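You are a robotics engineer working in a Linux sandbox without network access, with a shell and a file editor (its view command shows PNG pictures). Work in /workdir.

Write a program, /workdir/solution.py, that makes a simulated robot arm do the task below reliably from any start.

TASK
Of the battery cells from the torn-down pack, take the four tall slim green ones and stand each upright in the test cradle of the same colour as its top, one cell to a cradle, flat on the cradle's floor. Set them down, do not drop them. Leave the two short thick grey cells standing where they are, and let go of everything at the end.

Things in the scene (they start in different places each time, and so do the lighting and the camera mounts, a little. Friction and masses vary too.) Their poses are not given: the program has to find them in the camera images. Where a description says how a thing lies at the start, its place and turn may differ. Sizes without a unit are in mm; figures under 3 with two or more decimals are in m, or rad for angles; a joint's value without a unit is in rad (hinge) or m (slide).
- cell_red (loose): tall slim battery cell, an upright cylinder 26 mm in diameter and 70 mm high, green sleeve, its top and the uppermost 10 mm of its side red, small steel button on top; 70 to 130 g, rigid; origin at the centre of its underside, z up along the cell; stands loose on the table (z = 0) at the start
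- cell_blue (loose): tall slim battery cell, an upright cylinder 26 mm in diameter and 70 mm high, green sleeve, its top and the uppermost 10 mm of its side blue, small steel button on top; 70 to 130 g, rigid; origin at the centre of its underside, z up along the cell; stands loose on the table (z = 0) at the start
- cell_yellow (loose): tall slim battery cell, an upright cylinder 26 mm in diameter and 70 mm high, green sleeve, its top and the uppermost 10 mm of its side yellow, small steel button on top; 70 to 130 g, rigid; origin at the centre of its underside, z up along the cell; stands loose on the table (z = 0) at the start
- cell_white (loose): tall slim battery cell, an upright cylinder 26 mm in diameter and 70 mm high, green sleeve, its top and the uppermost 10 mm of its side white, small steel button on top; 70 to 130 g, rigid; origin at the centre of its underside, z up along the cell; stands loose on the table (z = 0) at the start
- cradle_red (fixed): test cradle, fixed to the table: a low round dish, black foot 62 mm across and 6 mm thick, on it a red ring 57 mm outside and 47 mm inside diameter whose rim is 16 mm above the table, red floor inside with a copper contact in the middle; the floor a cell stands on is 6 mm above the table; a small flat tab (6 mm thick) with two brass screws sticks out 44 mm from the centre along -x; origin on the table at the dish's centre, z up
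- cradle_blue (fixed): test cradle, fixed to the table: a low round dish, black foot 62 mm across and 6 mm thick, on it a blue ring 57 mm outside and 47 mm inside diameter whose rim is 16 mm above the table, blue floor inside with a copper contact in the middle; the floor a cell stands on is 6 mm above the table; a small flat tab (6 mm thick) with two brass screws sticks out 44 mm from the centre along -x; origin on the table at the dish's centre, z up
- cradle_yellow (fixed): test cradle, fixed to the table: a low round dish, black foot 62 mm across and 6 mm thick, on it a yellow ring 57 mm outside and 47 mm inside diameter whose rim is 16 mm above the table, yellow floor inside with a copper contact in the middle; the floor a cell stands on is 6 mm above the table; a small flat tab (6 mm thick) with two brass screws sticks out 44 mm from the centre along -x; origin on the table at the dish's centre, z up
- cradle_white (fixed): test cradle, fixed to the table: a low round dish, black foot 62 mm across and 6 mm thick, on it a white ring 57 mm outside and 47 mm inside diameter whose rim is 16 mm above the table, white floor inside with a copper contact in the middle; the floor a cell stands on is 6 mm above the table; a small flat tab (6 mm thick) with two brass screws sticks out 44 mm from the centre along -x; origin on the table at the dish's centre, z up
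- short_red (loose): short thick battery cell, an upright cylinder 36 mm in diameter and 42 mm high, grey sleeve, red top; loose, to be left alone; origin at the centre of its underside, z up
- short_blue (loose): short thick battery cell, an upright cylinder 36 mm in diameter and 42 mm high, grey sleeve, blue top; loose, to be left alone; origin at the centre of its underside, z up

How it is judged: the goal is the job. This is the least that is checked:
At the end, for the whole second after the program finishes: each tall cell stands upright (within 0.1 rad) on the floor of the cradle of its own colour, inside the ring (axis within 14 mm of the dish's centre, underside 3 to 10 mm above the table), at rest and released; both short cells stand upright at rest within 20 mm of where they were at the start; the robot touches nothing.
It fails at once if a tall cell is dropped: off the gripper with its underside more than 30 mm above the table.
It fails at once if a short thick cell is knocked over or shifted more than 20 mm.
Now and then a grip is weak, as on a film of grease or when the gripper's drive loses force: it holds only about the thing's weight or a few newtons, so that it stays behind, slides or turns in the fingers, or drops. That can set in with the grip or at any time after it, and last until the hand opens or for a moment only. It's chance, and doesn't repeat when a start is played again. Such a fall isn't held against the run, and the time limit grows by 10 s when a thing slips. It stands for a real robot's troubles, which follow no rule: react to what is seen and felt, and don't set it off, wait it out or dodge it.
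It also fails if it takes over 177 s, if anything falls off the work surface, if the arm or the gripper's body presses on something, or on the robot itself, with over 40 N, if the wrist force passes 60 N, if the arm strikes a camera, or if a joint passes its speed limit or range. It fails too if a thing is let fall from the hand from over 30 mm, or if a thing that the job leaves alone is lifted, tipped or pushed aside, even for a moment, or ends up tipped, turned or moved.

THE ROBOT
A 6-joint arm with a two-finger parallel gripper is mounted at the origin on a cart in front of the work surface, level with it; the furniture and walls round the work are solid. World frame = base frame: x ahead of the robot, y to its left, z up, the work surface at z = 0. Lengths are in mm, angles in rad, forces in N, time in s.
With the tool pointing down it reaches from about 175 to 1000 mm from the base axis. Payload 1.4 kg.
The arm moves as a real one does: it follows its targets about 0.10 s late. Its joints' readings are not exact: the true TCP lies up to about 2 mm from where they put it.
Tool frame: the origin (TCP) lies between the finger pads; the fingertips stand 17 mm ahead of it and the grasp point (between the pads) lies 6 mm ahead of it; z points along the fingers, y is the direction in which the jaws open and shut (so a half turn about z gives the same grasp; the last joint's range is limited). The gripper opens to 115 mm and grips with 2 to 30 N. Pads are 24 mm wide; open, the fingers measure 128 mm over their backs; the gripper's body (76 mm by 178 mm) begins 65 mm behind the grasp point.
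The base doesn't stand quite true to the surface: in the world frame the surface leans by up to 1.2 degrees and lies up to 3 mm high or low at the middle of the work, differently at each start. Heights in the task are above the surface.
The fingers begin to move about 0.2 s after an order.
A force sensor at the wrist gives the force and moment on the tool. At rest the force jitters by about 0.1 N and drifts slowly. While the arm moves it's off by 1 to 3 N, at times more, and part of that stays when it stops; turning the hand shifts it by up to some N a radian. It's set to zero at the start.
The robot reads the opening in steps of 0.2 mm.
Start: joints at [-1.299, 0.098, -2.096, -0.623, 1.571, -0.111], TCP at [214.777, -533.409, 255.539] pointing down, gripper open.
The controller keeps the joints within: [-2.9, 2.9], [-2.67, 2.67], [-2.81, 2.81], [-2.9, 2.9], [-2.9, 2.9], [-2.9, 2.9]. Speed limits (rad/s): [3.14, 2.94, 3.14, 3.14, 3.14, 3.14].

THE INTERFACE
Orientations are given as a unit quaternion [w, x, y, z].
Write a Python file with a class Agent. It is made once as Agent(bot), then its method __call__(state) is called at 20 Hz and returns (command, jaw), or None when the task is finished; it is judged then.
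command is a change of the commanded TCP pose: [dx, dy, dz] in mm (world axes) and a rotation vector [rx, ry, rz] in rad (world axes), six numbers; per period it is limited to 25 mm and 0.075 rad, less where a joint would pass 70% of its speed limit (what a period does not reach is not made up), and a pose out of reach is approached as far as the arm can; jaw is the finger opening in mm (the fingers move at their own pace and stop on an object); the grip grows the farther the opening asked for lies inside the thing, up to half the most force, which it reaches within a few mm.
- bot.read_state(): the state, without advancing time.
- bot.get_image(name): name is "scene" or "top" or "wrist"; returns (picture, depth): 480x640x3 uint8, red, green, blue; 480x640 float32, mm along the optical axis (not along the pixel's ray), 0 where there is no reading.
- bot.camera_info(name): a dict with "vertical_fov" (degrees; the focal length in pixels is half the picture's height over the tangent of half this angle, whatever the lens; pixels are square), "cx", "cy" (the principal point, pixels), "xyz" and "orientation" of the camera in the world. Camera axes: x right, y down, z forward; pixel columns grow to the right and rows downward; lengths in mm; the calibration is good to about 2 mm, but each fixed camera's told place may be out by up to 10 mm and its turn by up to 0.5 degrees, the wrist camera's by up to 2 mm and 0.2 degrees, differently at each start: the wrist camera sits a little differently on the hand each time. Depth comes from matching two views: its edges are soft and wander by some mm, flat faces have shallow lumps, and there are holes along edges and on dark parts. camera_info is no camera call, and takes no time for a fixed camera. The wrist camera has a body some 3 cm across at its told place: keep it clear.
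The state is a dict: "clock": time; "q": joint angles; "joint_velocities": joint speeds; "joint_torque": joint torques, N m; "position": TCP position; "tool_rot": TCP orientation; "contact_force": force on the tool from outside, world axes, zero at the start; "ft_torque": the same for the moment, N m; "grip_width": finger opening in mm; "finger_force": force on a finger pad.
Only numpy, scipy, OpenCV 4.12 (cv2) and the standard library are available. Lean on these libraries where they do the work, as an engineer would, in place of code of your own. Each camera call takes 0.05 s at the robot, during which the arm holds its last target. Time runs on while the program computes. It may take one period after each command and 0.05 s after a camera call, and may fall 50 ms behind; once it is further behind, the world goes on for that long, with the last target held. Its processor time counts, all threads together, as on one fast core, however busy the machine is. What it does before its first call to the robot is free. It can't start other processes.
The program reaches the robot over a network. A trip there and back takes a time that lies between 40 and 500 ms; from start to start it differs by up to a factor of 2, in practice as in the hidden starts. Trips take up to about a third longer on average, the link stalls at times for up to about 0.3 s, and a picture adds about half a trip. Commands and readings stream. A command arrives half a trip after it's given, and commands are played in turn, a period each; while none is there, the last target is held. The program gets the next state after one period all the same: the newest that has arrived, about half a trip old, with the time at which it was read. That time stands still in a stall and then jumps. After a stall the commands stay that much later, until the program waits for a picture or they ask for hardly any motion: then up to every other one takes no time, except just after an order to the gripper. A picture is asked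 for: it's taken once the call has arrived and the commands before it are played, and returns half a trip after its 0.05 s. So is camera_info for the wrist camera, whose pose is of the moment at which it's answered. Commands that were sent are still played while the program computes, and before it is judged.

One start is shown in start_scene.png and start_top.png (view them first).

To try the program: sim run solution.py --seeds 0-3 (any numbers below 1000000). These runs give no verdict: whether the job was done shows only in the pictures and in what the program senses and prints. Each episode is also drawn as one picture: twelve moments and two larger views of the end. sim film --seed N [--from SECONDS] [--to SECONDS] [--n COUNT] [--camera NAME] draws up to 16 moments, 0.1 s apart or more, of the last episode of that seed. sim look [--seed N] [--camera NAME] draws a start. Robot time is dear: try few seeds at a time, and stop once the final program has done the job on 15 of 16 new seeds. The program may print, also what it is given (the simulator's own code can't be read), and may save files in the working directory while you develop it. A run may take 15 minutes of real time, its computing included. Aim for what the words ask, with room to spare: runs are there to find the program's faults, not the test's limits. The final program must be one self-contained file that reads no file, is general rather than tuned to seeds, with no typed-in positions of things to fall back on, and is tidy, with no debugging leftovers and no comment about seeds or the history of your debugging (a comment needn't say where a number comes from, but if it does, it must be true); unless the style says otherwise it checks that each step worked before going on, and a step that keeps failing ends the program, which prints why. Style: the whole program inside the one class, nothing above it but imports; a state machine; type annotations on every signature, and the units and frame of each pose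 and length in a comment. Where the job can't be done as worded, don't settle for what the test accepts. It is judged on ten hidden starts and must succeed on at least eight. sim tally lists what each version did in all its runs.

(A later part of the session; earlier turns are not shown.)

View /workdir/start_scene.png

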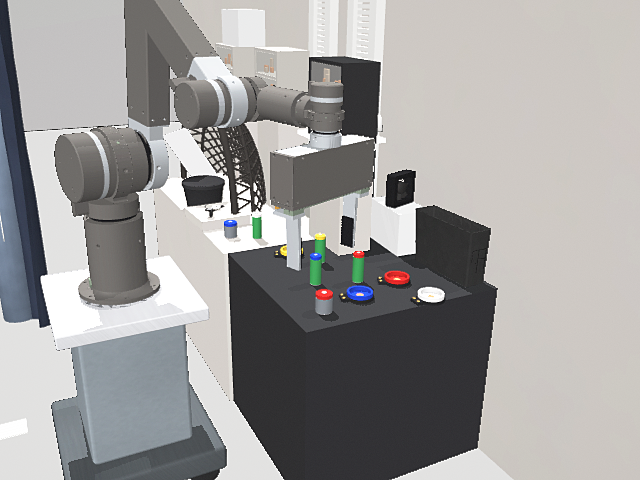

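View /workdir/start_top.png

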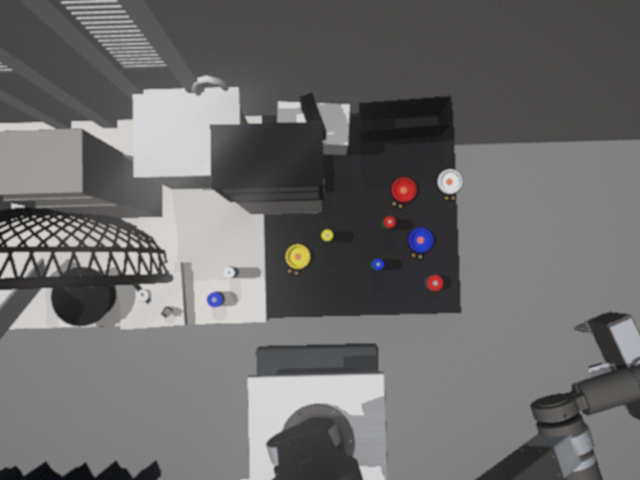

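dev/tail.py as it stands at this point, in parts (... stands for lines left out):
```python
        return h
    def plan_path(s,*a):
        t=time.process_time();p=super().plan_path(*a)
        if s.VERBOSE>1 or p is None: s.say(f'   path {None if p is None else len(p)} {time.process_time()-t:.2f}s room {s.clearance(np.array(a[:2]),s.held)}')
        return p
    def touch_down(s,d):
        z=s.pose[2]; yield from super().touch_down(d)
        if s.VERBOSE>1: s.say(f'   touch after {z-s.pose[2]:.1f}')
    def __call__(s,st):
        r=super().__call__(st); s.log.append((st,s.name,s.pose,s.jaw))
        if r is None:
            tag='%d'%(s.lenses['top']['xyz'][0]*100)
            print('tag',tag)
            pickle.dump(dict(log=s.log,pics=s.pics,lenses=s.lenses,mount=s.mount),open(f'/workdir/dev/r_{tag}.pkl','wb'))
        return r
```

```bash
cd /workdir; cat > solution.py <<'E'
from __future__ import annotations

from collections import Counter
from collections.abc import Callable, Generator, Iterator
from typing import Any, NamedTuple

import cv2
import numpy as np
from scipy import ndimage
from scipy.optimize import least_squares, linear_sum_assignment
from scipy.spatial.transform import Rotation


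class Agent:
    """Stands each tall cell in the cradle of its colour.

    Lengths are in mm, angles in rad, forces in N and times in s. Frames:
      world: the robot's base frame.
      table: the world frame levelled on the work surface (z = 0 on it). Every point, pose and
             height is in this frame unless its comment names another.
      tool:  origin at the TCP, z along the fingers, y along the jaws, x towards the wrist camera.
    A "pose" is [x, y, z, yaw, tilt] in the table frame: the TCP (mm), the heading of the tool's x
    axis (rad), and how far the fingers swing from straight down towards that heading (rad).
    """

    class Fault(Exception):
        """A step did not do what it should."""

    class Cell(NamedTuple):
        foot: np.ndarray  # centre of the underside, mm
        axis: np.ndarray  # unit vector from the underside to the top

    class View(NamedTuple):
        rgb: np.ndarray  # one row per pixel that has a sound depth reading
        points: np.ndarray  # the same pixels in space, mm, table frame
        pixels: np.ndarray  # their (row, column)
        blur: float  # how far soft edges round off a flat top, mm

    Sighting = tuple[np.ndarray, np.ndarray]  # a thing's place (mm, table frame) and its RGB
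    Command = tuple[np.ndarray, float]  # TCP step (mm and rad, world axes), jaw opening (mm)
    Motion = Generator[Command, None, None]
    Step = Generator[Command, None, str]  # a state's commands; it returns the next state's name

    # The things; sizes in mm.
    COLOURS = ("red", "blue", "yellow", "white")
    CELL_RADIUS, CELL_HEIGHT, BUTTON_HEIGHT = 13.0, 70.0, 2.0
    SHORT_RADIUS, SHORT_HEIGHT = 18.0, 42.0
    FOOT_RADIUS, RIM_RADIUS, RIM_HEIGHT, FLOOR_HEIGHT = 31.0, 26.0, 16.0, 6.0
    UP = np.array([0.0, 0.0, 1.0])

    # The arm's links, mm, and the joint range that plans may use, rad.
    SHOULDER_HEIGHT, SIDE_OFFSET = 276.99, 63.92
    UPPER_ARM, FOREARM, WRIST_LINK, HAND_LENGTH = 434.44, 443.94, 168.39, 194.87
    JOINT_LOW = np.array([-2.0, -1.5, -2.78, -2.2, 0.45, -2.8])
    JOINT_HIGH = np.array([2.0, 1.5, -0.5, 1.0, 2.7, 2.8])
    GRASP_POINT = np.array([0.0, 0.0, 6.0])  # mm, tool frame

    # The space that is mapped (low and high corner) and the map's grid, mm.
    MAP_LOW, MAP_HIGH, VOXEL = np.array([250.0, -430.0, 0.0]), np.array([820.0, 470.0, 520.0]), 6.0

    PERIOD = 0.05  # s
    JAW_WIDE, JAW_OPEN, JAW_SHUT = 110.0, 46.0, 18.0  # mm
    GRIP_HEIGHT = 44.0  # grasp point above a standing cell's underside, mm
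    STAND_OFF = 80.0  # from a grasp back along the fingers to where the hand looks at it, mm
    CARRY_HEIGHT = 25.0  # underside of a carried cell, mm
    ROOMY, TIGHT = 15.0, 3.0  # wanted and least clearance, mm
    SEATED = 8.0  # a placed cell's greatest distance from its cradle's centre, mm
    MAX_FAULTS = 8  # per cell

    def __init__(self, bot: Any) -> None:
        self.bot = bot
        self.rng = np.random.default_rng(0)
        self.machine = self.run()
        self.state: dict[str, Any] = {}
        self.level, self.origin = np.eye(3), np.zeros(3)  # table frame in the world: axes, origin (mm)
        self.sent_position = np.zeros(3)  # commanded TCP, mm, world frame
        self.sent_rotation = Rotation.identity()  # commanded tool axes, world frame
        self.pose = np.zeros(5)  # commanded pose
        self.home = np.zeros(5)  # start pose, out of the top camera's way
        self.jaw = self.JAW_WIDE  # commanded opening, mm
        self.lenses: dict[str, dict[str, Any]] = {}  # camera_info by camera
        self.mount = (np.eye(3), np.zeros(3))  # wrist camera in the tool frame: axes, place (mm)
        self.overview = self.View(np.zeros(0), np.zeros(0), np.zeros(0), 0.0)  # first top picture
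        self.top_error = np.zeros(3)  # how far the top camera misplaces things, mm
        self.room = np.zeros((1, 1, 1))  # distance to the furniture, mm, on the map's grid
        self.ground = np.zeros((1, 1))  # distance to the edge of the free surface, mm, same grid
        self.lookouts = np.zeros((0, 3))  # points whose views cover the surface, mm
        self.cells: dict[str, Agent.Cell] = {}  # table frame
        self.cradles: dict[str, np.ndarray] = {}  # centre of the dish's floor, mm
        self.shorts: list[np.ndarray] = []  # centre of the underside, mm
        self.colour = ""  # the cell being worked on
        self.held: Agent.Cell | None = None  # that cell while it is in the hand, tool frame
        self.grasp = np.zeros(5)  # pose in which it is taken
        self.goal = self.Cell(np.zeros(3), self.UP)  # where it is to be put, table frame
        self.rescuing = False  # whether it is being put down because of a fault
        self.faults: Counter[str] = Counter()  # by cell
        self.doubted: set[str] = set()  # cells that the top camera has not confirmed

    def __call__(self, state: dict[str, Any]) -> Command | None:
        self.state = state
        return next(self.machine, None)

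    # ------------------------------------------------------------------ state machine

    def run(self) -> Motion:
        states = {
            "map": self.do_map, "survey": self.do_survey, "choose": self.do_choose,
            "approach": self.do_approach, "grip": self.do_grip, "lift": self.do_lift,
            "carry": self.do_carry, "set down": self.do_set_down, "release": self.do_release,
            "find": self.do_find, "recover": self.do_recover, "inspect": self.do_inspect,
        }
        self.sent_position = np.array(self.state["position"], float)
        self.sent_rotation = self.rotation(self.state["tool_rot"])
        heading = self.sent_rotation.apply([1.0, 0.0, 0.0])
        self.pose = self.home = np.r_[self.sent_position, np.arctan2(heading[1], heading[0]), 0.0]
        name = "map"
        while name != "done":
            try:
                name = yield from states[name]()
            except self.Fault as fault:
                self.say(f"{name} {self.colour}: {fault}")
                self.faults[self.colour] += 1
                spare = 0 if self.held is None else 3  # tries for putting the cell down first
                if self.faults[self.colour] > self.MAX_FAULTS + spare:
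                    self.say(f"giving up, '{name}' keeps failing: {fault}")
                    return
                name = "recover" if self.colour else name

    def do_map(self) -> Step:
        """Map the furniture and the free surface with the top camera."""
        yield from self.wait(1)
        self.lenses = {name: self.bot.camera_info(name) for name in ("top", "wrist")}
        tool = self.rotation(self.state["tool_rot"]).inv()
        self.mount = ((tool * self.rotation(self.lenses["wrist"]["orientation"])).as_matrix(),
                      tool.apply(self.lenses["wrist"]["xyz"] - self.state["position"]))
        self.overview = self.look_from_top()
        feet = [foot for foot, _ in self.find_tall(self.overview) + self.find_short(self.overview)]
        if len(feet) < 4:
            raise self.Fault("the top camera does not show the cells")
        self.build_map(self.overview.points, feet)
        return "survey"

    def do_survey(self) -> Step:
        """Measure the surface and everything on it with the wrist camera, which is the truer one."""
        views = []
        for point in self.lookouts:
            aside = self.rng.uniform(-50, 50, 3) * [1, 1, 0] * (self.faults[""] > 0)  # mm, on a retry
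            views.append((yield from self.look_at(point + aside, 380.0)))
        level, origin = self.fit_surface(np.vstack([view.points[::40] for view in views]))
        self.level, self.origin = self.level @ level, self.origin + self.level @ origin
        views = [view._replace(points=(view.points - origin) @ level) for view in views]
        tall, short, cradles = ([thing for view in views for thing in find(view)]
                                for find in (self.find_tall, self.find_short, self.find_cradles))
        tall_above, short_above = self.find_tall(self.overview), self.find_short(self.overview)
        errors = [(above - foot) * [1, 1, 0] for above, _ in tall_above for foot, _ in tall]  # mm
        errors = [error for error in errors if np.linalg.norm(error) < 28.0]
        if not errors:
            raise self.Fault("the top and wrist cameras disagree")
        self.top_error = np.median(errors, axis=0)
        tall = self.merge(tall, [(foot - self.top_error, rgb) for foot, rgb in tall_above])
        short = self.merge(short, [(foot - self.top_error, rgb) for foot, rgb in short_above])
        cradles = self.merge(cradles, [])
        if len(tall) != len(self.COLOURS) or len(cradles) != len(self.COLOURS):
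            raise self.Fault(f"{len(tall)} tall cells and {len(cradles)} cradles seen")
        self.cells = {colour: self.Cell(foot * [1, 1, 0], self.UP) for colour, foot in self.by_colour(tall).items()}
        self.cradles = self.by_colour(cradles)
        self.shorts = [foot * [1, 1, 0] for foot, _ in short]
        self.build_map(self.overview.points - self.top_error, [foot for foot, _ in tall + short])
        return "choose"

    def do_choose(self) -> Step:
        """Go on with the current cell, or with the nearest one that is not in its cradle yet."""
        yield from self.wait(1)
        left = [colour for colour in self.COLOURS if not self.is_seated(colour)]
        if not left:
            self.colour = ""
            return "inspect"
        if self.colour not in left:
            self.colour = min(left, key=lambda c: np.linalg.norm(self.cells[c].foot[:2] - self.pose[:2]))
        return "approach"

    def do_approach(self) -> Step:
        """Stand off from the cell and measure it from there."""
        self.jaw = self.JAW_OPEN
        before = self.cells[self.colour]
        self.grasp, self.goal = self.plan_transfer(before)
        yield from self.travel(self.backed(self.grasp, self.STAND_OFF))
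        cell = self.locate((yield from self.look()))
        if cell is None:
            raise self.Fault("the cell is not where it was")
        self.cells[self.colour] = cell
        shift = self.middle(cell) - self.middle(before)  # mm
        if np.linalg.norm(shift) > 8.0 or cell.axis @ before.axis < np.cos(0.12):
            raise self.Fault("the cell has moved")
        self.grasp[:3] += shift
        return "grip"

    def do_grip(self) -> Step:
        yield from self.move(self.backed(self.grasp, self.STAND_OFF - 15.0), 100.0)
        yield from self.move(self.grasp, 80.0)
        yield from self.trim()
        self.jaw = self.JAW_SHUT
        yield from self.wait_for_jaw()
        if not self.is_gripping():
            raise self.Fault(f"the fingers closed to {self.state['grip_width']:.1f} mm")
        held = self.to_tool(self.cells[self.colour], self.grasp)
        self.held = self.Cell(held.foot * [1, 0, 1], held.axis * [1, 0, 1])
        self.held = self.measure_held((yield from self.look()))
        return "lift"

    def do_lift(self) -> Step:
        """Lift the cell a little and see that it came along."""
        rise = max(self.CARRY_HEIGHT - self.lowest(self.cells[self.colour]), 12.0)  # mm
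        yield from self.move(self.raised(self.pose, rise), 60.0, watch_grip=True)
        self.check_held((yield from self.look()))
        return "carry"

    def do_carry(self) -> Step:
        """Bring the cell over its goal; if that is the cradle, measure both in one view."""
        yield from self.carry_over_goal()
        view = yield from self.look()
        self.check_held(view)
        if self.is_bound_for_cradle():
            centre, cover = self.fit_ring(view, self.goal.foot)
            if cover > 0.3:
                self.cradles[self.colour] = centre
                self.goal = self.Cell(centre, self.UP)
        return "set down"

    def do_set_down(self) -> Step:
        """Lower the cell until the wrist feels it stand."""
        place = self.pose.copy()
        place[:3] += self.middle(self.goal) - self.middle(self.to_table(self.held, self.pose))
        yield from self.move(np.r_[place[:2], self.pose[2:]], 60.0)
        yield from self.move(self.raised(place, min(4.0, self.pose[2] - place[2])), 50.0)
        yield from self.trim()
        if not (yield from self.touch_down(place[2] - 5.0)):
            self.held = self.measure_held((yield from self.look()))
            if self.lowest(self.to_table(self.held, self.pose)) > self.lowest(self.goal) + 3.0:
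                raise self.Fault("the cell has not touched down")
        return "release"

    def do_release(self) -> Step:
        """Open the fingers and draw them clear."""
        if self.held is not None:
            self.cells[self.colour] = self.to_table(self.held, self.pose)
        self.jaw = max(self.jaw, self.JAW_OPEN)
        yield from self.wait_for_jaw()
        if self.state["grip_width"] < self.JAW_OPEN - 5.0:
            raise self.Fault("the fingers did not open")
        self.held, self.rescuing = None, False
        if self.pose[2] < self.CELL_HEIGHT + 2 * self.ROOMY:
            ways = [self.backed(self.pose, self.STAND_OFF), self.raised(self.pose, self.STAND_OFF)]
            rooms = [min(self.clearance(self.between(self.pose, way), self.colour).min(), self.TIGHT) for way in ways]
            yield from self.move(ways[np.argmax(rooms)], 120.0)
        return "find"

    def do_find(self) -> Step:
        """See where the cell is: from here, else from above its last place, else all over."""
        last = self.middle(self.cells[self.colour]) * [1, 1, 0]  # mm
        cell = self.locate((yield from self.look()))
        for point in [last, *sorted(self.lookouts, key=lambda p: np.linalg.norm(p - last))]:
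            if cell is None:
                self.jaw = self.JAW_WIDE
                cell = self.locate((yield from self.look_at(point, 350.0)))
        if cell is None:
            raise self.Fault("the cell is nowhere to be seen")
        self.cells[self.colour] = cell
        missed, self.goal = self.is_bound_for_cradle(), cell
        if self.is_seated(self.colour):
            off = np.linalg.norm((cell.foot - self.cradles[self.colour])[:2])  # mm
            self.say(f"{self.colour} stands in its cradle, {off:.1f} mm off centre")
            return "choose"
        self.say(f"{self.colour} {'stands' if self.is_upright(cell) else 'lies'} at {np.round(self.middle(cell)[:2])}")
        self.faults[self.colour] += 0.5 if missed else 1
        if self.faults[self.colour] > self.MAX_FAULTS:
            self.say(f"giving up, the {self.colour} cell keeps ending up outside its cradle")
            return "done"
        return "choose"

    def do_recover(self) -> Step:
        """After a fault, put down what is still in the hand so that it can be taken afresh."""
        view = yield from self.look()
        if np.linalg.norm(self.sent_position - self.state["position"]) > 8.0:
            self.sent_position = np.array(self.state["position"])
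            self.pose[:3] = self.tool_frame()[1]
        if self.held is None or not self.is_gripping():
            return "release"
        try:
            self.held = self.measure_held(view)
        except self.Fault:
            return "release"
        cell = self.to_table(self.held, self.pose)
        again, self.rescuing = self.rescuing, True
        if again or cell.axis[2] < 0.6:
            self.goal = cell._replace(foot=cell.foot - self.gap_under(cell) * self.UP)
            return "set down"
        self.goal = self.Cell(self.nearest_rest(cell.foot), self.UP)
        if np.linalg.norm((self.goal.foot - cell.foot)[:2]) > self.SEATED:
            yield from self.move(self.raised(self.pose, max(self.CARRY_HEIGHT - self.lowest(cell), 0.0)), 60.0)
            yield from self.carry_over_goal()
            self.held = self.measure_held((yield from self.look()))
        elif not self.is_upright(cell):
            righted = np.r_[0.0, 0.0, 0.0, self.pose[3], self.lean(self.held)]
            righted[:3] = np.r_[cell.foot[:2], max(self.lowest(cell), 1.0)] - self.axes(righted) @ self.held.foot
            if self.clearance(self.between(self.pose, righted), self.colour).min() < self.TIGHT:
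                raise self.Fault("no room to right the cell")
            yield from self.move(righted, 60.0)
        return "set down"

    def do_inspect(self) -> Step:
        """Withdraw, and check the whole job with the top camera; the wrist camera settles a doubt."""
        yield from self.travel(self.home)
        yield from self.settle()
        feet = [foot - self.top_error for foot, _ in self.find_tall(self.look_from_top())]  # mm
        for colour, centre in self.cradles.items():
            if colour not in self.doubted and not any(np.linalg.norm((foot - centre)[:2]) < 14.0 for foot in feet):
                self.doubted.add(colour)
                self.colour = colour
                return "find"
        self.say("all four cells stand in their cradles")
        return "done"

    def say(self, text: str) -> None:
        print(f"{self.state['clock']:6.1f} s  {text}")

    def is_upright(self, cell: Cell) -> bool:
        return bool(cell.axis[2] > np.cos(0.08))

    def is_seated(self, colour: str) -> bool:
        offset = self.cells[colour].foot - self.cradles[colour]  # mm
        return self.is_upright(self.cells[colour]) and np.linalg.norm(offset[:2]) < self.SEATED and abs(offset[2]) < 4

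    def is_bound_for_cradle(self) -> bool:
        return np.allclose(self.goal.foot, self.cradles[self.colour])

    def is_gripping(self) -> bool:
        return abs(self.state["grip_width"] - 2 * self.CELL_RADIUS) < 3.0

    def check_held(self, view: View) -> None:
        """Fault if the cell has slid or turned in the fingers since it was last measured."""
        if not self.is_gripping():
            raise self.Fault("the cell has left the fingers")
        before, self.held = self.held, self.measure_held(view)
        slide = np.linalg.norm(self.middle(self.held) - self.middle(before))  # mm
        turn = abs(self.lean(self.held) - self.lean(before))  # rad
        if slide > 4.0 or turn > 0.08:
            raise self.Fault(f"the cell has slipped by {slide:.1f} mm and {turn:.2f} rad")

    # ------------------------------------------------------------------ motion

    def command(self, pose: np.ndarray) -> Command:
        """The step that takes the commanded TCP to a pose."""
        position = self.level @ pose[:3] + self.origin  # mm, world frame
        rotation = Rotation.from_matrix(self.level @ self.axes(pose))
        step = np.r_[position - self.sent_position, (rotation * self.sent_rotation.inv()).as_rotvec()]
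        self.pose, self.sent_position, self.sent_rotation = pose.copy(), position, rotation
        return step, self.jaw

    def wait(self, periods: int) -> Motion:
        for _ in range(periods):
            yield self.command(self.pose)

    def settle(self) -> Motion:
        """Wait until all commands have been played; the wrist camera only answers after them."""
        yield from self.wait(5)
        self.bot.camera_info("wrist")
        self.state = self.bot.read_state()

    def trim(self) -> Motion:
        """Come to rest and take up what the arm is short of its commanded place."""
        yield from self.wait(3)
        yield from self.settle()
        error = self.sent_position - self.state["position"]  # mm, world frame
        if np.linalg.norm(error) > 8.0:
            raise self.Fault(f"the arm stopped {np.linalg.norm(error):.0f} mm short")
        if np.linalg.norm(error) > 2.0:
            self.sent_position = self.sent_position - error
            yield from self.settle()

    def wait_for_jaw(self) -> Motion:
        """Wait until the fingers have reached their opening or have stopped on something."""
        yield from self.wait(4)
        yield from self.settle()
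        for _ in range(10):
            width = self.state["grip_width"]  # mm
            if abs(width - self.jaw) < 2.0 or (self.jaw < width and self.state["finger_force"] > 10.0):
                return
            yield from self.wait(2)

    def move(self, target: np.ndarray, speed: float, watch_grip: bool = False) -> Motion:
        """Go straight to a pose at up to `speed` (mm/s); fault on a collision or a failing grip."""
        start, change = self.pose.copy(), target - self.pose
        poses = self.between(start, target)
        joint_travel = np.abs(np.diff(self.joints(poses)[0], axis=0)).max() * (len(poses) - 1)  # rad
        cruise = max(np.linalg.norm(change[:3]) / speed, np.linalg.norm(change[3:]) / 1.0, joint_travel / 1.4)  # s
        ramp = np.hanning(int(min(0.45, 0.15 + cruise) / self.PERIOD) + 2)[1:-1]
        profile = np.convolve(np.ones(int(cruise / self.PERIOD) + 1), ramp)
        force = np.array(self.state["contact_force"])  # N, world axes
        limit = 10.0 + 4.0 * np.linalg.norm(change[3:])  # N; turning the hand shifts the reading
        for share in np.cumsum(profile) / profile.sum():
            if np.linalg.norm(self.state["contact_force"] - force) > limit:
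                yield from self.back_off(start)
                raise self.Fault("the hand has run into something")
            if watch_grip and not (self.is_gripping() and self.state["finger_force"] > 6.0):
                raise self.Fault("the grip has given way")
            yield self.command(start + share * change)

    def back_off(self, start: np.ndarray) -> Motion:
        """Retrace the current move, which began at the pose `start`, to 5 mm before where the hand is."""
        reach = np.linalg.norm(self.sent_position - self.state["position"]) + 5.0  # mm
        share = min(1.0, reach / max(np.linalg.norm((start - self.pose)[:3]), 1e-6))
        for pose in self.between(self.pose, self.pose + share * (start - self.pose))[1:]:
            yield self.command(pose)

    def touch_down(self, bottom: float) -> Generator[Command, None, bool]:
        """Creep down, with the TCP no lower than `bottom` (mm); tells whether something took the load."""
        rest = self.state["contact_force"][2]  # N
        sag = self.state["position"][2] - self.sent_position[2]  # mm
        while self.state["contact_force"][2] - rest < 2.5:
            if self.pose[2] < bottom:
                return False
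            yield self.command(self.raised(self.pose, -4.0 * self.PERIOD))
        overrun = self.state["position"][2] - sag - self.sent_position[2]  # mm
        yield self.command(self.raised(self.pose, np.clip(overrun - 0.5, 0.0, 3.0)))
        return True

    def travel(self, target: np.ndarray) -> Motion:
        """Take the empty hand to a pose, above the cells and round the furniture."""
        ends = np.array([self.pose, target])
        low = np.minimum(ends.min(axis=0), [280.0, -350.0, 130.0, -1.0, 0.0])  # a pose
        high = np.maximum(ends.max(axis=0), [560.0, 250.0, 260.0, 1.0, 0.3])  # a pose
        path = self.plan_path(target, low, high, self.ROOMY + 5.0)
        if path is None:
            raise self.Fault("no free path for the hand")
        for pose in path:
            yield from self.move(pose, 260.0)

    def carry_over_goal(self) -> Motion:
        """Take the held cell over its goal, round the other things if there is a way, else over them."""
        places, room = self.placings(self.held, self.goal)
        if room.max() < 0.0:
            raise self.Fault("no room to put the cell down")
        score = np.minimum(room, self.ROOMY) - 3.0 * np.abs(places[:, 3] - self.pose[3]) - 50.0 * (room < 0.0)
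        end = self.raised(places[np.argmax(score)], self.CARRY_HEIGHT - self.lowest(self.goal))
        ends = np.array([self.pose, end])
        for rise, margin in ((0.0, self.ROOMY), (0.0, 8.0), (40.0, 10.0), (100.0, 10.0)):  # mm
            low, high = ends.min(axis=0) - [130, 130, 0, 0.7, 0], ends.max(axis=0) + [130, 130, rise, 0.7, 0]
            path = self.plan_path(end, low, high, margin)
            if path is not None:
                for pose in path:
                    yield from self.move(pose, 140.0, watch_grip=not self.rescuing)
                return
        raise self.Fault("no free path for the cell")

    def look_at(self, point: np.ndarray, distance: float) -> Generator[Command, None, View]:
        """Picture a point (mm) with the wrist camera from `distance` (mm), as steeply as there is room for."""
        bearing = np.arctan2(point[1], point[0])
        poses = np.array([[0, 0, 0, bearing + turn, tilt]
                          for turn in np.linspace(-0.9, 0.9, 7) for tilt in np.linspace(-0.1, 0.7, 9)])
        poses[:, :3] = point - self.axes(poses) @ (self.mount[1] + distance * self.mount[0][:, 2])
        score = (np.minimum(self.clearance(poses), 45.0) - 25.0 * np.abs(poses[:, 4] - 0.25)
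                 - 5.0 * np.abs(poses[:, 3] - bearing / 2))
        yield from self.travel(poses[np.argmax(score)])
        return (yield from self.look())

    # ------------------------------------------------------------------ planning

    def plan_transfer(self, cell: Cell) -> tuple[np.ndarray, Cell]:
        """The grasp pose for a cell and its goal, which is the cradle if one grasp serves at both ends."""
        grasps, room = self.grasps(cell)
        for goal in self.goals(cell):
            best, best_score = None, -np.inf
            placing_room: dict[tuple[float, ...], float] = {}  # mm, by how the cell is held
            for grasp, grasp_room in zip(grasps, room):
                if min(grasp_room, self.ROOMY) - 0.5 <= best_score:
                    continue
                held = self.to_tool(cell, grasp)
                key = tuple(np.round(np.r_[held.foot, 10 * held.axis]))
                if key not in placing_room:
                    placing_room[key] = self.placings(held, goal)[1].max()
                score = min(grasp_room, placing_room[key], self.ROOMY)
                if score >= self.TIGHT and score - 0.5 > best_score:
                    best, best_score = grasp, score
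            if best is not None:
                return best, goal
        raise self.Fault("there is no room to grasp the cell and put it down")

    def grasps(self, cell: Cell) -> tuple[np.ndarray, np.ndarray]:
        """The poses that have room to take a cell, the handiest first, and the clearance (mm) of each."""
        bearing = np.arctan2(cell.foot[1], cell.foot[0])
        if self.is_upright(cell):
            yaws = bearing + np.array(sorted(np.linspace(-1.6, 1.6, 17), key=abs))
            options = [(self.GRIP_HEIGHT, yaw, tilt) for tilt in (0.15, 0.3, 0.0, 0.45, 0.6) for yaw in yaws]
        else:
            heading = np.arctan2(cell.axis[1], cell.axis[0])
            yaws = bearing + (heading - bearing + np.array([0.0, np.pi]) + np.pi) % (2 * np.pi) - np.pi
            tilts = [sign * tilt for tilt in (0.7, 0.55, 0.85, 0.4, 0.2, 0.0) for sign in (1, -1)]
            options = [(along, yaw, tilt) for along in (37.0, 47.0, 27.0, 57.0, 15.0) for tilt in tilts for yaw in yaws]
        along, poses = np.array(options)[:, :1], np.array([[0, 0, 0, yaw, tilt] for _, yaw, tilt in options])
        points = cell.foot + along * cell.axis  # mm
        finger_drop = 11.0 * np.cos(poses[:, 4]) + 12.0 * np.abs(np.sin(poses[:, 4]))  # mm below the grasp point
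        points[:, 2] = np.maximum(points[:, 2], finger_drop + 4.0)
        poses[:, :3] = points - self.axes(poses) @ self.GRASP_POINT
        room = self.access(poses)
        return poses[room >= self.TIGHT], room[room >= self.TIGHT]

    def goals(self, cell: Cell) -> Iterator[Cell]:
        """Where to put a cell, the best first: in its cradle, standing in the open, or lying more handily."""
        yield self.Cell(self.cradles[self.colour], self.UP)
        spots = np.argwhere(self.ground > 45.0)[::5] * self.VOXEL + self.MAP_LOW[:2]
        spots = np.c_[spots, np.zeros(len(spots))]  # mm
        openness = np.minimum(self.distance_to_all(spots + 10.0 * self.UP, self.colour), 90.0)
        openness -= 0.5 * np.maximum(400.0 - np.linalg.norm(spots, axis=1), 0.0)
        openness -= 0.05 * np.linalg.norm(spots - cell.foot, axis=1)
        chosen: list[np.ndarray] = []
        for spot in spots[np.argsort(-openness)]:
            if len(chosen) < 4 and all(np.linalg.norm(spot - other) > 60.0 for other in chosen):
                chosen.append(spot)
        for spot in chosen:
            if np.linalg.norm(spot - cell.foot) > 30.0 or not self.is_upright(cell):
                yield self.Cell(spot, self.UP)
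        for spot in chosen if not self.is_upright(cell) else []:
            for turn in (1.6, -1.6, 2.3, -2.3, 0.9, -0.9):
                heading = np.arctan2(spot[1], spot[0]) + turn
                axis = np.array([np.cos(heading), np.sin(heading), 0.0])
                goal = self.Cell(spot + self.CELL_RADIUS * self.UP - self.CELL_HEIGHT / 2 * axis, axis)
                grasps, room = self.grasps(goal)
                if any(abs(self.lean(self.to_tool(goal, grasp))) < 0.9 for grasp in grasps[room > 8.0]):
                    yield goal

    def placings(self, held: Cell, goal: Cell) -> tuple[np.ndarray, np.ndarray]:
        """Poses that put a cell held so (tool frame) at a goal, and the clearance (mm) of each."""
        bearing = np.arctan2(goal.foot[1], goal.foot[0])
        if self.is_upright(goal):
            poses = np.array([[0, 0, 0, bearing + turn, self.lean(held)] for turn in np.linspace(-2.6, 2.6, 27)])
        else:
            side = np.sign(self.lean(held))
            turn = np.arctan2(side * goal.axis[1], side * goal.axis[0]) - bearing
            yaw = bearing + (turn + np.pi) % (2 * np.pi) - np.pi
            poses = np.array([[0, 0, 0, yaw, self.lean(held) - side * np.pi / 2]])
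        poses[:, :3] = goal.foot - self.axes(poses) @ held.foot
        return poses, self.access(poses)

    def nearest_rest(self, point: np.ndarray) -> np.ndarray:
        """The nearest place to a point (mm) where the held cell can stand: its cradle or free surface."""
        spots = point * [1, 1, 0] + np.mgrid[-150:151:6, -150:151:6, 0:1].reshape(3, -1).T  # mm
        ground = ndimage.map_coordinates(self.ground, (spots - self.MAP_LOW)[:, :2].T / self.VOXEL, order=1)
        free = (self.distance_to_things(spots + 3.0 * self.UP, self.colour) > self.CELL_RADIUS + 2.0) & (ground > 20.0)
        spots = np.vstack([self.cradles[self.colour], spots[free]])
        return spots[np.argmin(np.linalg.norm((spots - point)[:, :2], axis=1))]

    def gap_under(self, cell: Cell) -> float:
        """How far (mm) a cell can be lowered before it meets the surface or a thing on it."""
        for gap in np.arange(0.0, self.lowest(cell), 1.0):
            if self.distance_to_things(self.cell_points(cell) - gap * self.UP, self.colour).min() < 0.5:
                return gap
        return self.lowest(cell)

    def plan_path(self, end: np.ndarray, low: np.ndarray, high: np.ndarray, margin: float) -> list[np.ndarray] | None:
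        """Waypoints to a pose by RRT-Connect, sampled between the poses `low` and `high`, `margin` (mm) clear."""
        start, skip = self.pose, "" if self.held is None else self.colour
        weights = np.array([1, 1, 1, 100, 150])  # mm per unit of each pose coordinate
        ends = np.array([start, end])
        end_room = self.clearance(ends, skip, self.held) - 1.5  # mm

        def reach(a: np.ndarray, b: np.ndarray) -> np.ndarray | None:
            """The last free pose on the line from a to b; less room will do near an end that has less."""
            poses = self.between(a, b)
            away = np.linalg.norm((poses[:, None] - ends) * weights, axis=2)  # mm
            needed = np.minimum(margin, (end_room + 0.2 * np.maximum(away - 50.0, 0.0)).min(axis=1))
            blocked = np.flatnonzero(self.clearance(poses, skip, self.held) < needed)
            return b if not len(blocked) else poses[blocked[0] - 2] if blocked[0] > 3 else None

        if end_room[1] < -2.0:
            return None
        if reach(start, end) is end:
            return [end]
        trees = [[[start]], [[end]]]  # each node is kept as its path from the root
        for attempt in range(150):
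            target, branches = self.rng.uniform(low, high), {}
            for side in (attempt % 2, 1 - attempt % 2):
                branch = min(trees[side], key=lambda path: np.linalg.norm((path[-1] - target) * weights))
                reached = reach(branch[-1], target)
                if reached is None:
                    break
                branches[side] = branch + [reached]
                trees[side].append(branches[side])
                if len(branches) == 2 and reached is target:
                    path = branches[0] + branches[1][-2::-1]
                    for _ in range(6):
                        path = self.shorten(path, reach)[::-1]
                    return path[1:]
                target = reached
        return None

    @staticmethod
    def shorten(path: list[np.ndarray], reach: Callable[..., np.ndarray | None]) -> list[np.ndarray]:
        """Drop the corners of a path of poses that are not needed, and draw the others in."""
        path, i = list(path), 1
        while i < len(path) - 1:
            before, after = path[i - 1], path[i + 1]
            if reach(before, after) is after:
                del path[i]
                continue
            for towards in ((before + after) / 2, before):
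                corner = 0.65 * path[i] + 0.35 * towards
                if reach(before, corner) is corner and reach(corner, after) is after:
                    path[i] = corner
                    break
            i += 1
        return path

    def access(self, poses: np.ndarray) -> np.ndarray:
        """The least clearance (mm) of the open hand at each pose, backing away from it and rising from it."""
        room = self.clearance(poses, self.colour, jaw=self.JAW_OPEN)
        for way in [self.backed(poses, self.STAND_OFF * share) for share in (0.3, 0.6, 1.0)] + [
                self.raised(poses, self.CARRY_HEIGHT)]:
            free = room >= 0.0
            if free.any():
                room[free] = np.minimum(room[free], self.clearance(way[free], self.colour, jaw=self.JAW_OPEN))
        return room

    def clearance(self, poses: np.ndarray, skip: str = "", held: Cell | None = None, jaw: float = 0.0) -> np.ndarray:
        """Per pose, the distance (mm) from the hand, the wrist and a held cell (tool frame) to the nearest obstacle.

        It is negative for a pose that the arm cannot take. The cell named by `skip` is no obstacle.
        The fingers are `jaw` (mm) apart, or as commanded. The surface needs a quarter of the room.
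        """
        q, wrist, fold = self.joints(poses)
        hand = self.hand_points(jaw or max(self.jaw, 2 * self.CELL_RADIUS))
        if held is not None:
            hand = np.vstack([hand, self.cell_points(held)])
        hand = poses[:, None, :3] + hand @ self.axes(poses).transpose(0, 2, 1)
        room = np.minimum(np.minimum(self.distance_to_all(hand, skip), 4.0 * hand[..., 2]).min(axis=1),
                          np.minimum(self.distance_to_all(wrist, skip), wrist[..., 2]).min(axis=1) - 38.0)
        reachable = ((q > self.JOINT_LOW) & (q < self.JOINT_HIGH)).all(axis=1) & (fold > 125.0)
        return np.where(reachable, room, -100.0)

    def hand_points(self, jaw: float) -> np.ndarray:
        """Points on the surface of the hand with this opening (mm), mm, tool frame."""
        boxes = [  # low corner, high corner, spacing of the points
            ([-38, -89, -155], [38, 89, -59], 19),  # body
            ([-58, -15, -105], [-38, 15, -65], 15),  # bracket on its back
            ([-34, -34, -245], [34, 34, -155], 34),  # last joint
            (self.mount[1] - 18, self.mount[1] + 18, 18),  # wrist camera
            ([-12, jaw / 2, -59], [12, jaw / 2 + 7, 17], 12),  # fingers
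            ([-12, -jaw / 2 - 7, -59], [12, -jaw / 2, 17], 12),
        ]
        points = []
        for low, high, spacing in boxes:
            counts = np.ceil(np.subtract(high, low) / spacing).astype(int)
            grid = np.indices(counts + 1).reshape(3, -1).T / counts
            points.append(low + grid[((grid == 0) | (grid == 1)).any(axis=1)] * np.subtract(high, low))
        return np.vstack(points)

    def cell_points(self, cell: Cell) -> np.ndarray:
        """Points (mm) on the side of a cell, in the frame that it is given in."""
        across = np.linalg.svd(cell.axis[None])[2][1:]
        turns = np.linspace(0.0, 2 * np.pi, 10, endpoint=False)
        ring = self.CELL_RADIUS * np.c_[np.cos(turns), np.sin(turns)] @ across
        return (np.linspace(cell.foot, self.top(cell), 5)[:, None] + ring).reshape(-1, 3)

    def distance_to_all(self, points: np.ndarray, skip: str) -> np.ndarray:
        """Distance (mm) from points (mm) to the furniture or to the things, bar the cell named by `skip`."""
        index = np.rint((points - self.MAP_LOW) / self.VOXEL).astype(int)
        inside = np.clip(index, 0, np.array(self.room.shape) - 1)
        room = self.room[inside[..., 0], inside[..., 1], inside[..., 2]]
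        low = points[..., 2] < self.CELL_HEIGHT + 3 * self.ROOMY
        room[low] = np.minimum(room[low], self.distance_to_things(points[low], skip))
        return room

    def distance_to_things(self, points: np.ndarray, skip: str) -> np.ndarray:
        """Distance (mm) from points (mm) to the cradles and the cells, bar the one named by `skip`."""
        solids = [(cell, self.CELL_RADIUS, self.CELL_HEIGHT + self.BUTTON_HEIGHT)
                  for colour, cell in self.cells.items() if colour != skip]
        solids += [(self.Cell(foot, self.UP), self.SHORT_RADIUS + 3, self.SHORT_HEIGHT + 5) for foot in self.shorts]
        for centre in self.cradles.values():
            foot = centre * [1, 1, 0]
            solids.append((self.Cell(foot, self.UP), self.FOOT_RADIUS, self.RIM_HEIGHT))
            solids.append((self.Cell(foot - [28, 0, 0], self.UP), 21.0, self.FLOOR_HEIGHT))  # the tab
        distance = np.full(len(points), np.inf)
        for solid in solids:
            distance = np.minimum(distance, self.cylinder_distance(points, *solid))
        return distance

    def joints(self, poses: np.ndarray) -> tuple[np.ndarray, np.ndarray, np.ndarray]:
        """Per pose: joint angles (rad), points along the wrist (mm), and how far (mm) it is ahead of the shoulder."""
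        axes = self.level @ self.axes(poses)
        last = poses[:, :3] @ self.level.T + self.origin - self.HAND_LENGTH * axes[:, :, 2]  # mm, world frame
        radius = np.maximum(np.hypot(last[:, 0], last[:, 1]), self.SIDE_OFFSET)
        base = np.arctan2(last[:, 1], last[:, 0]) - np.arcsin(self.SIDE_OFFSET / radius)
        swing = Rotation.from_rotvec(np.outer(base, self.UP))
        pitch, roll, spin = (swing.inv() * Rotation.from_matrix(axes * [1, -1, -1])).as_euler("YXZ").T
        out = np.sqrt(radius**2 - self.SIDE_OFFSET**2) - self.WRIST_LINK * np.cos(pitch)  # mm from the shoulder
        up = last[:, 2] + self.WRIST_LINK * np.sin(pitch) - self.SHOULDER_HEIGHT  # mm from the shoulder
        cosine = (out**2 + up**2 - self.UPPER_ARM**2 - self.FOREARM**2) / (2 * self.UPPER_ARM * self.FOREARM)
        elbow = np.arccos(np.clip(cosine, -1, 1))
        shoulder = np.arctan2(out, up) - np.arctan2(self.FOREARM * np.sin(elbow),
                                                    self.UPPER_ARM + self.FOREARM * np.cos(elbow))
        q = np.c_[base, shoulder, -elbow, pitch - shoulder - elbow + np.pi / 2, roll + np.pi / 2, -spin]
        link = swing.apply(np.c_[np.cos(pitch), 0 * pitch, -np.sin(pitch)]) * self.WRIST_LINK  # mm, world axes
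        side = swing.apply([0.0, -1.0, 0.0])
        wrist = [last - share * link for share in (0.25, 0.5, 0.75, 1.0)] + [last - link + s * side for s in (50, 100)]
        return q, (np.stack(wrist, axis=1) - self.origin) @ self.level, out

    # ------------------------------------------------------------------ perception

    def look(self) -> Generator[Command, None, View]:
        """Come to rest and take a wrist picture."""
        yield from self.wait(6)
        rgb, depth = self.bot.get_image("wrist")
        self.state = self.bot.read_state()
        axes, place = self.tool_frame()
        camera = (axes @ self.mount[0], place + axes @ self.mount[1])
        return self.View(*self.unproject(rgb, depth, self.lenses["wrist"], camera, 12.0), blur=5.0)

    def look_from_top(self) -> View:
        """A top picture, levelled on the surface that it shows; sideways it is out by `top_error`."""
        lens = self.lenses["top"]
        camera = (self.rotation(lens["orientation"]).as_matrix(), lens["xyz"])
        view = self.View(*self.unproject(*self.bot.get_image("top"), lens, camera, 150.0), blur=16.0)
        level, origin = self.fit_surface(view.points[::5])
        return view._replace(points=(view.points - origin) @ level)

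    @staticmethod
    def unproject(rgb: np.ndarray, depth: np.ndarray, lens: dict[str, Any], camera: tuple[np.ndarray, np.ndarray],
                  jump: float) -> tuple[np.ndarray, np.ndarray, np.ndarray]:
        """A view's arrays for a camera's axes and place (mm), without the pixels at depth steps over `jump` (mm)."""
        depth = cv2.medianBlur(depth, 3)
        step = cv2.morphologyEx(depth, cv2.MORPH_GRADIENT, np.ones((3, 3), np.uint8))
        rows, columns = np.nonzero((depth > 0) & (step < jump))
        focal = depth.shape[0] / 2 / np.tan(np.radians(lens["vertical_fov"]) / 2)  # pixels
        rays = np.c_[(columns - lens["cx"]) / focal, (rows - lens["cy"]) / focal, np.ones(len(rows))]
        return rgb[rows, columns], rays * depth[rows, columns, None] @ camera[0].T + camera[1], np.c_[rows, columns]

    def fit_surface(self, points: np.ndarray) -> tuple[np.ndarray, np.ndarray]:
        """Axes and origin (mm) of the work surface in the frame of the points (mm)."""
        points = points[((points > self.MAP_LOW) & (points < self.MAP_HIGH))[:, :2].all(axis=1)]
        design, plane = np.c_[points[:, :2], np.ones(len(points))], np.zeros(3)
        for band in (30.0, 12.0, 6.0, 4.0):  # mm
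            near = np.abs(points[:, 2] - design @ plane) < band
            if near.sum() < 500:
                raise self.Fault("the work surface is not in view")
            plane = np.linalg.lstsq(design[near], points[near, 2], rcond=None)[0]
        return Rotation.from_rotvec([plane[1], -plane[0], 0.0]).as_matrix(), plane[2] * self.UP

    def build_map(self, points: np.ndarray, feet: list[np.ndarray]) -> None:
        """Make the distance maps and the look-outs from top-view points (mm), less the cells at `feet` (mm)."""
        points = points[((points > self.MAP_LOW) & (points < self.MAP_HIGH - self.VOXEL))[:, :2].all(axis=1)]
        for foot in feet:
            points[(np.linalg.norm((points - foot)[:, :2], axis=1) < 34.0) & (points[:, 2] < 90.0), 2] = 0.0
        shape = np.ceil((self.MAP_HIGH - self.MAP_LOW) / self.VOXEL).astype(int)
        heights = np.full(shape[:2], -1000.0)  # mm
        np.maximum.at(heights, tuple(np.rint((points - self.MAP_LOW)[:, :2] / self.VOXEL).astype(int).T), points[:, 2])
        heights = np.where(heights > -1000.0, heights, ndimage.grey_closing(heights, size=5))
        solid = (heights[..., None] > 25.0) & (heights[..., None] > self.VOXEL * np.arange(shape[2]))
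        self.room = ndimage.distance_transform_edt(~solid, sampling=self.VOXEL) - self.VOXEL
        parts, _ = ndimage.label(np.abs(heights - 5.0) < 20.0)
        surface = ndimage.binary_fill_holes(parts == np.argmax(np.bincount(parts[parts > 0])))
        self.ground = ndimage.distance_transform_edt(surface, sampling=self.VOXEL)
        spots = (np.argwhere(self.ground > 30.0) * self.VOXEL + self.MAP_LOW[:2]).astype(np.float32)
        centres = cv2.kmeans(spots, 5, None, (cv2.TERM_CRITERIA_MAX_ITER, 20, 0), 3, cv2.KMEANS_PP_CENTERS)[2]
        self.lookouts = np.c_[centres, np.zeros(5)][np.argsort(np.arctan2(centres[:, 1], centres[:, 0]))]

    @staticmethod
    def blobs(view: View, chosen: np.ndarray, least: int) -> Iterator[tuple[np.ndarray, np.ndarray]]:
        """Points (mm) and RGB of each connected patch of at least `least` of a view's chosen pixels."""
        image = np.zeros(view.pixels.max(axis=0) + 1, bool)
        image[tuple(view.pixels[chosen].T)] = True
        labels = ndimage.label(image)[0][tuple(view.pixels[chosen].T)]
        points, rgb = view.points[chosen], view.rgb[chosen]
        for label in np.flatnonzero(np.bincount(labels, minlength=1) >= least):
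            yield points[labels == label], rgb[labels == label]

    def find_tall(self, view: View) -> list[Sighting]:
        return self.find_standing(view, self.CELL_RADIUS, self.CELL_HEIGHT)

    def find_short(self, view: View) -> list[Sighting]:
        return self.find_standing(view, self.SHORT_RADIUS, self.SHORT_HEIGHT)

    def find_standing(self, view: View, radius: float, height: float) -> list[Sighting]:
        """Foot and top colour of each free-standing upright cylinder of about this size (mm)."""
        around = view.points[::3][view.points[::3, 2] < 90.0]
        found = []
        for blob, rgb in self.blobs(view, (view.points[:, 2] > height - 18.0) & (view.points[:, 2] < 90.0), 25):
            peak = np.percentile(blob[:, 2], 80)  # mm
            top = blob[:, 2] > peak - view.blur
            hull = cv2.convexHull(blob[top, :2].astype(np.float32))
            moments = cv2.moments(hull)
            oversize = np.sqrt(moments["m00"] / np.pi) - radius  # mm
            if abs(peak - height - 2.0) > 11.0 or not -1.0 - 0.3 * view.blur < oversize < 3.0:
                continue
            centre = np.array([moments["m10"], moments["m01"]]) / moments["m00"]  # mm
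            spread = np.linalg.norm(blob[:, :2] - centre, axis=1) / radius
            face = (spread > 0.4) & (spread < 0.75)
            ring = np.abs(np.linalg.norm(around[:, :2] - centre, axis=1) - radius - 17.0) < 6.0
            if (cv2.minEnclosingCircle(hull)[1] < 1.5 * radius and face.any() and np.mean(top[face]) > 0.75
                    and np.sum(around[ring, 2] < 22.0) >= 0.6 * ring.sum()):
                found.append((np.r_[centre, np.median(blob[face, 2]) - height], np.median(rgb[face], axis=0)))
        return found

    def find_cradles(self, view: View) -> list[Sighting]:
        """The centre of the floor and the colour of each cradle in a view, found by its rim."""
        grid = 2.0  # mm
        rim = view.points[np.abs(view.points[:, 2] - self.RIM_HEIGHT) < 4.5, :2]
        bins = [np.arange(low, high, grid) for low, high in zip(self.MAP_LOW[:2], self.MAP_HIGH[:2])]
        image = (np.histogram2d(*rim.T, bins)[0] > 0).astype(np.float32)
        off = np.abs(np.hypot(*np.mgrid[-20:21, -20:21]) * grid - self.RIM_RADIUS)  # mm from the rim
        on, beside = off < 2.0, (off > 6.0) & (off < 11.0)
        match = cv2.filter2D(image, -1, on / on.sum() - beside / beside.sum())
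        found = []
        for peak in np.argwhere((match > 0.45) & (match == ndimage.maximum_filter(match, 21))):
            centre, cover = self.fit_ring(view, np.r_[self.MAP_LOW[:2] + (peak + 0.5) * grid, 0.0])
            spread = np.linalg.norm((view.points - centre)[:, :2], axis=1)  # mm
            if cover > 0.6:
                dish = (spread > 12.0) & (spread < self.RIM_RADIUS) & (view.points[:, 2] < 22.0)
                found.append((centre, np.median(view.rgb[dish], axis=0)))
        return found

    def fit_ring(self, view: View, guess: np.ndarray) -> tuple[np.ndarray, float]:
        """The centre of the floor (mm) of the cradle near a point (mm), and the share of its rim that is seen."""
        rim = view.points[np.abs(view.points[:, 2] - self.RIM_HEIGHT) < 4.0, :2]
        rim = rim[np.abs(np.linalg.norm(rim - guess[:2], axis=1) - self.RIM_RADIUS) < 9.0]
        if len(rim) < 50:
            return guess, 0.0
        fit = least_squares(lambda c: np.linalg.norm(rim - c, axis=1) - self.RIM_RADIUS, guess[:2],
                            loss="soft_l1", f_scale=2.0)
        spokes = rim[np.abs(fit.fun) < 3.0] - fit.x
        sectors = np.histogram(np.arctan2(spokes[:, 1], spokes[:, 0]), 24, (-np.pi, np.pi))[0]
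        return np.r_[fit.x, self.FLOOR_HEIGHT], float(np.mean(sectors > 8))

    @staticmethod
    def merge(sightings: list[Sighting], rougher: list[Sighting]) -> list[Sighting]:
        """One sighting per thing; a rougher one only counts for a thing that has no other."""
        groups: list[list[Agent.Sighting]] = []
        for i, (place, rgb) in enumerate(sightings + rougher):
            group = next((g for g in groups if np.linalg.norm((g[0][0] - place)[:2]) < 22.0), None)
            if group is None:
                groups.append([(place, rgb)])
            elif i < len(sightings):
                group.append((place, rgb))
        return [tuple(np.median(group, axis=0)) for group in groups]

    def by_colour(self, things: list[Sighting]) -> dict[str, np.ndarray]:
        """The places (mm) of four things by colour. Each colour is dealt once, so glare does not mislead."""
        red, green, blue = np.array([rgb / rgb.max() for _, rgb in things]).T
        likeness = [red - np.maximum(green, blue), blue - np.maximum(red, green), np.minimum(red, green) - blue, 0 * red]
        order = linear_sum_assignment(likeness, maximize=True)[1]
        return {colour: things[i][0] for colour, i in zip(self.COLOURS, order)}

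    def locate(self, view: View) -> Cell | None:
        """The current cell, standing or fallen: the cell-shaped patch that no other thing accounts for."""
        chosen = (view.points[:, 2] > 10.0) & (view.points[:, 2] < 92.0)
        axes, place = self.tool_frame()
        points = view.points[chosen]
        in_tool = np.abs((points - place) @ axes - [0.0, 0.0, -60.0])  # mm from the fingers' root, tool axes
        on_finger = ((in_tool[:, 0] < 18.0) & (in_tool[:, 2] < 84.0)
                     & (np.abs(in_tool[:, 1] - self.state["grip_width"] / 2 - 4.0) < 10.0))
        chosen[chosen] = (self.distance_to_all(points, self.colour) > 4.0) & ~on_finger
        for blob, rgb in sorted(self.blobs(view, chosen, 500), key=lambda patch: -len(patch[0]))[:4]:
            stride = len(blob) // 400
            cell = self.fit_cell(blob[::stride], rgb[::stride].astype(float))
            if cell is not None:
                return cell
        return None

    def fit_cell(self, points: np.ndarray, rgb: np.ndarray) -> Cell | None:
        """The tall cell that these points (mm) and their colours show, if they show one whole."""
        def cell(x: np.ndarray) -> Agent.Cell:
            """x: the middle (mm) and the axis."""
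            axis = x[3:] / np.linalg.norm(x[3:])
            return self.Cell(x[:3] - self.CELL_HEIGHT / 2 * axis, axis)

        def misfit(x: np.ndarray) -> np.ndarray:
            distance = self.cylinder_distance(points, cell(x), self.CELL_RADIUS, self.CELL_HEIGHT)
            return np.r_[distance, 10.0 * (x[3:] @ x[3:] - 1.0)]

        centre, highest = points.mean(axis=0), points[points[:, 2] > points[:, 2].max() - 6.0].mean(axis=0)
        longest = np.linalg.svd(points - centre, full_matrices=False)[2][0]
        starts = (np.r_[highest - self.CELL_HEIGHT / 2 * self.UP, self.UP], np.r_[centre - 9.0 * self.UP, longest])
        fit = min((least_squares(misfit, start, loss="soft_l1", x_scale=[1, 1, 1, 0.03, 0.03, 0.03], max_nfev=30)
                   for start in starts), key=lambda result: result.cost)
        found, on = cell(fit.x), np.abs(fit.fun[:-1]) < 2.0
        if on.mean() < 0.7 or self.lowest(found) < -5.0 or self.lowest(found) > self.RIM_HEIGHT + 5.0:
            return None
        along = (points[on] - self.middle(found)) @ found.axis  # mm
        green = (rgb[on, 1] > 1.15 * rgb[on, 0] + 2) & (rgb[on, 1] > 1.1 * rgb[on, 2] + 2)
        steep = abs(found.axis[2]) > 0.85
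        if not steep and (np.ptp(along) < self.CELL_HEIGHT - 12.0 or not 0.4 < green.mean() < 0.98):
            return None
        cap = found.axis[2] if steep else np.mean(green[along < -22.0]) - np.mean(green[along > 22.0])
        if cap < 0:
            found = self.Cell(self.top(found), -found.axis)
        if not self.is_upright(found):
            return found
        face = points[on][np.abs(along) > self.CELL_HEIGHT / 2 - 3.0]
        if len(face) < 20 or np.ptp(face[:, :2], axis=0).min() < 1.5 * self.CELL_RADIUS:
            return None
        return self.Cell(self.top(found) - self.CELL_HEIGHT * self.UP, self.UP)

    def measure_held(self, view: View) -> Cell:
        """The cell between the fingers, tool frame, from the strip of it that they leave in view."""
        axes, place = self.tool_frame()
        points = (view.points - place) @ axes  # mm, tool frame
        near = (np.abs(points[:, 1]) < 8.0) & (np.linalg.norm(points - self.GRASP_POINT, axis=1) < 65.0)
        near[near] = (self.distance_to_things(view.points[near], self.colour) > 4.0) & (view.points[near, 2] > 10.0)
        if near.sum() < 300:
            raise self.Fault("the cell is not seen between the fingers")
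        points = points[near][::near.sum() // 300]
        lean = self.lean(self.held)

        def cell(x: np.ndarray) -> Agent.Cell:
            """x: the top's centre along the tool's x and z (mm), and the lean in the fingers (rad)."""
            axis = np.array([np.sin(x[2]), 0.0, -np.cos(x[2])])
            return self.Cell(np.array([x[0], 0.0, x[1]]) - self.CELL_HEIGHT * axis, axis)

        def misfit(x: np.ndarray) -> np.ndarray:
            return self.cylinder_distance(points, cell(x), self.CELL_RADIUS, self.CELL_HEIGHT)

        highest = points[np.argsort(points @ self.held.axis)[-60:]].mean(axis=0)  # mm, tool frame
        starts = ((self.top(self.held), 0.0), (highest, 0.0), (highest, 0.5), (highest, -0.5))
        fits = [least_squares(misfit, [top[0], top[2], lean + turn], loss="soft_l1", x_scale=[1, 1, 0.03], max_nfev=25)
                for top, turn in starts]
        return cell(min(fits, key=lambda fit: fit.cost + 20.0 * abs(fit.x[2] - lean)).x)

    # ------------------------------------------------------------------ geometry

    def tool_frame(self) -> tuple[np.ndarray, np.ndarray]:
        """The tool's measured axes and TCP (mm) in the table frame."""
        return (self.level.T @ self.rotation(self.state["tool_rot"]).as_matrix(),
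                (self.state["position"] - self.origin) @ self.level)

    def to_tool(self, cell: Cell, pose: np.ndarray) -> Cell:
        """A cell in the table frame, as seen from the tool at a pose."""
        return self.Cell((cell.foot - pose[:3]) @ self.axes(pose), cell.axis @ self.axes(pose))

    def to_table(self, cell: Cell, pose: np.ndarray) -> Cell:
        """A cell in the frame of the tool at a pose, in the table frame."""
        return self.Cell(pose[:3] + self.axes(pose) @ cell.foot, self.axes(pose) @ cell.axis)

    def top(self, cell: Cell) -> np.ndarray:
        """The centre of a cell's top, mm, in the frame that the cell is given in."""
        return cell.foot + self.CELL_HEIGHT * cell.axis

    def middle(self, cell: Cell) -> np.ndarray:
        """The middle of a cell, mm, in the frame that the cell is given in."""
        return cell.foot + self.CELL_HEIGHT / 2 * cell.axis

    def lowest(self, cell: Cell) -> float:
        """The height (mm) of the lowest point of a cell in the table frame."""
        return min(cell.foot[2], self.top(cell)[2]) - self.CELL_RADIUS * np.linalg.norm(cell.axis[:2])

    @staticmethod
    def lean(held: Cell) -> float:
        """The hand's tilt (rad) at which a cell held so (tool frame) is upright."""
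        return np.arctan2(held.axis[0], -held.axis[2])

    @staticmethod
    def cylinder_distance(points: np.ndarray, cell: Cell, radius: float, height: float) -> np.ndarray:
        """Signed distance (mm) from points (mm) to a cylinder of this size (mm) given in the same frame."""
        offset = points - cell.foot
        along = offset @ cell.axis
        side = np.sqrt(np.maximum(np.einsum("ij,ij->i", offset, offset) - along**2, 0.0)) - radius
        end = np.abs(along - height / 2) - height / 2
        return np.hypot(np.maximum(side, 0), np.maximum(end, 0)) + np.minimum(np.maximum(side, end), 0)

    @staticmethod
    def axes(poses: np.ndarray) -> np.ndarray:
        """The tool's axes (columns, table frame) at one pose or at several."""
        return Rotation.from_euler("ZY", poses[..., 3:] * [1, -1]).as_matrix() * [1, -1, -1]

    @staticmethod
    def between(start: np.ndarray, end: np.ndarray) -> np.ndarray:
        """Poses on the line between two, close enough that no part of the hand skips much over 10 mm."""
        change = end - start
        return np.linspace(start, end, int((np.linalg.norm(change[:3]) + 150 * np.linalg.norm(change[3:])) / 10) + 2)

    @staticmethod
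    def raised(poses: np.ndarray, rise: float) -> np.ndarray:
        """One pose or several, `rise` (mm) higher."""
        return poses + [0, 0, rise, 0, 0]

    def backed(self, poses: np.ndarray, distance: float) -> np.ndarray:
        """One pose or several, drawn back along the fingers by `distance` (mm)."""
        return np.concatenate([poses[..., :3] - distance * self.axes(poses)[..., 2], poses[..., 3:]], axis=-1)

    @staticmethod
    def rotation(quaternion: np.ndarray) -> Rotation:
        """From [w, x, y, z]."""
        return Rotation.from_quat(np.roll(quaternion, -1))
E
python3 - <<'E'
s=open('/workdir/dev/tail.py').read()
s=s.replace("s.clearance(np.array(a[:2]),s.held)","s.clearance(np.array([s.pose,a[0]]),s.colour,s.held)")
s=s.replace("z=s.pose[2]; yield from super().touch_down(d)","z=s.pose[2]; r=yield from super().touch_down(d)").replace("""touch after {z-s.pose[2]:.1f}')
""","""touch after {z-s.pose[2]:.1f} {r}')
        return r
    def plan_transfer(s,c):
        t=time.process_time();r=super().plan_transfer(c)
        if s.VERBOSE>1 or not s.is_upright(c): s.say(f'   transfer {c.foot} {c.axis} grasp {r[0]} goal {r[1].foot} {r[1].axis} {time.process_time()-t:.2f}s')
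        return r
""")
open('/workdir/dev/tail.py','w').write(s)
E
cat > dev/replay.py <<'E'
import sys,time;sys.path[:0]=['dev','.']
from view import *
from solution import Agent
np.set_printoptions(precision=2,suppress=True,linewidth=200)
def fin(g):
    try:
        while 1: next(g)
    except StopIteration as e: return e.value
class Bot:
    def __init__(s,p):s.p=p
    def get_image(s,n):return s.p['img']
    def read_state(s):return s.p['st']
def load(tag,i,d=None,a=None):
    d=d or pickle.load(open(f'dev/r_{tag}.pkl','rb'))
    if a is None:
        a=Agent(Bot(d['pics'][0]));a.lenses=d['lenses'];a.mount=d['mount'];a.overview=a.look_from_top()
        p=[p for p in d['pics'] if p['cradles']][0]
        tall=a.find_tall(a.overview);err=[(x-c[0])*[1,1,0] for x,_ in tall for c in p['cells'].values()];a.top_error=np.median([e for e in err if np.linalg.norm(e)<28],0)
        a.build_map(a.overview.points-a.top_error,[c[0] for c in p['cells'].values()]+p['shorts'])
    p=d['pics'][i];a.bot=Bot(p);a.level,a.origin,a.colour,a.pose,a.cradles,a.shorts,a.state=p['level'],p['origin'],p['colour'],p['pose'],p['cradles'],p['shorts'],p['st']
    a.cells={k:a.Cell(*v) for k,v in p['cells'].items()};a.held=p['held'] and a.Cell(*p['held'])
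    return a,d,p
if __name__=='__main__':
    a,d,_=load(sys.argv[1],-1)
    for i,p in enumerate(d['pics']):
        if p['name'] in('do_approach','do_find'):
            a,d,p=load(0,i,d,a);v=fin(a.look());t=time.time();c=a.locate(v);print(p['name'],p['colour'],c,'%.2f'%(time.time()-t),[f for f,_ in a.find_tall(v)])
E
python3 dev/replay.py 41060 && dev/go.sh 2-7
```

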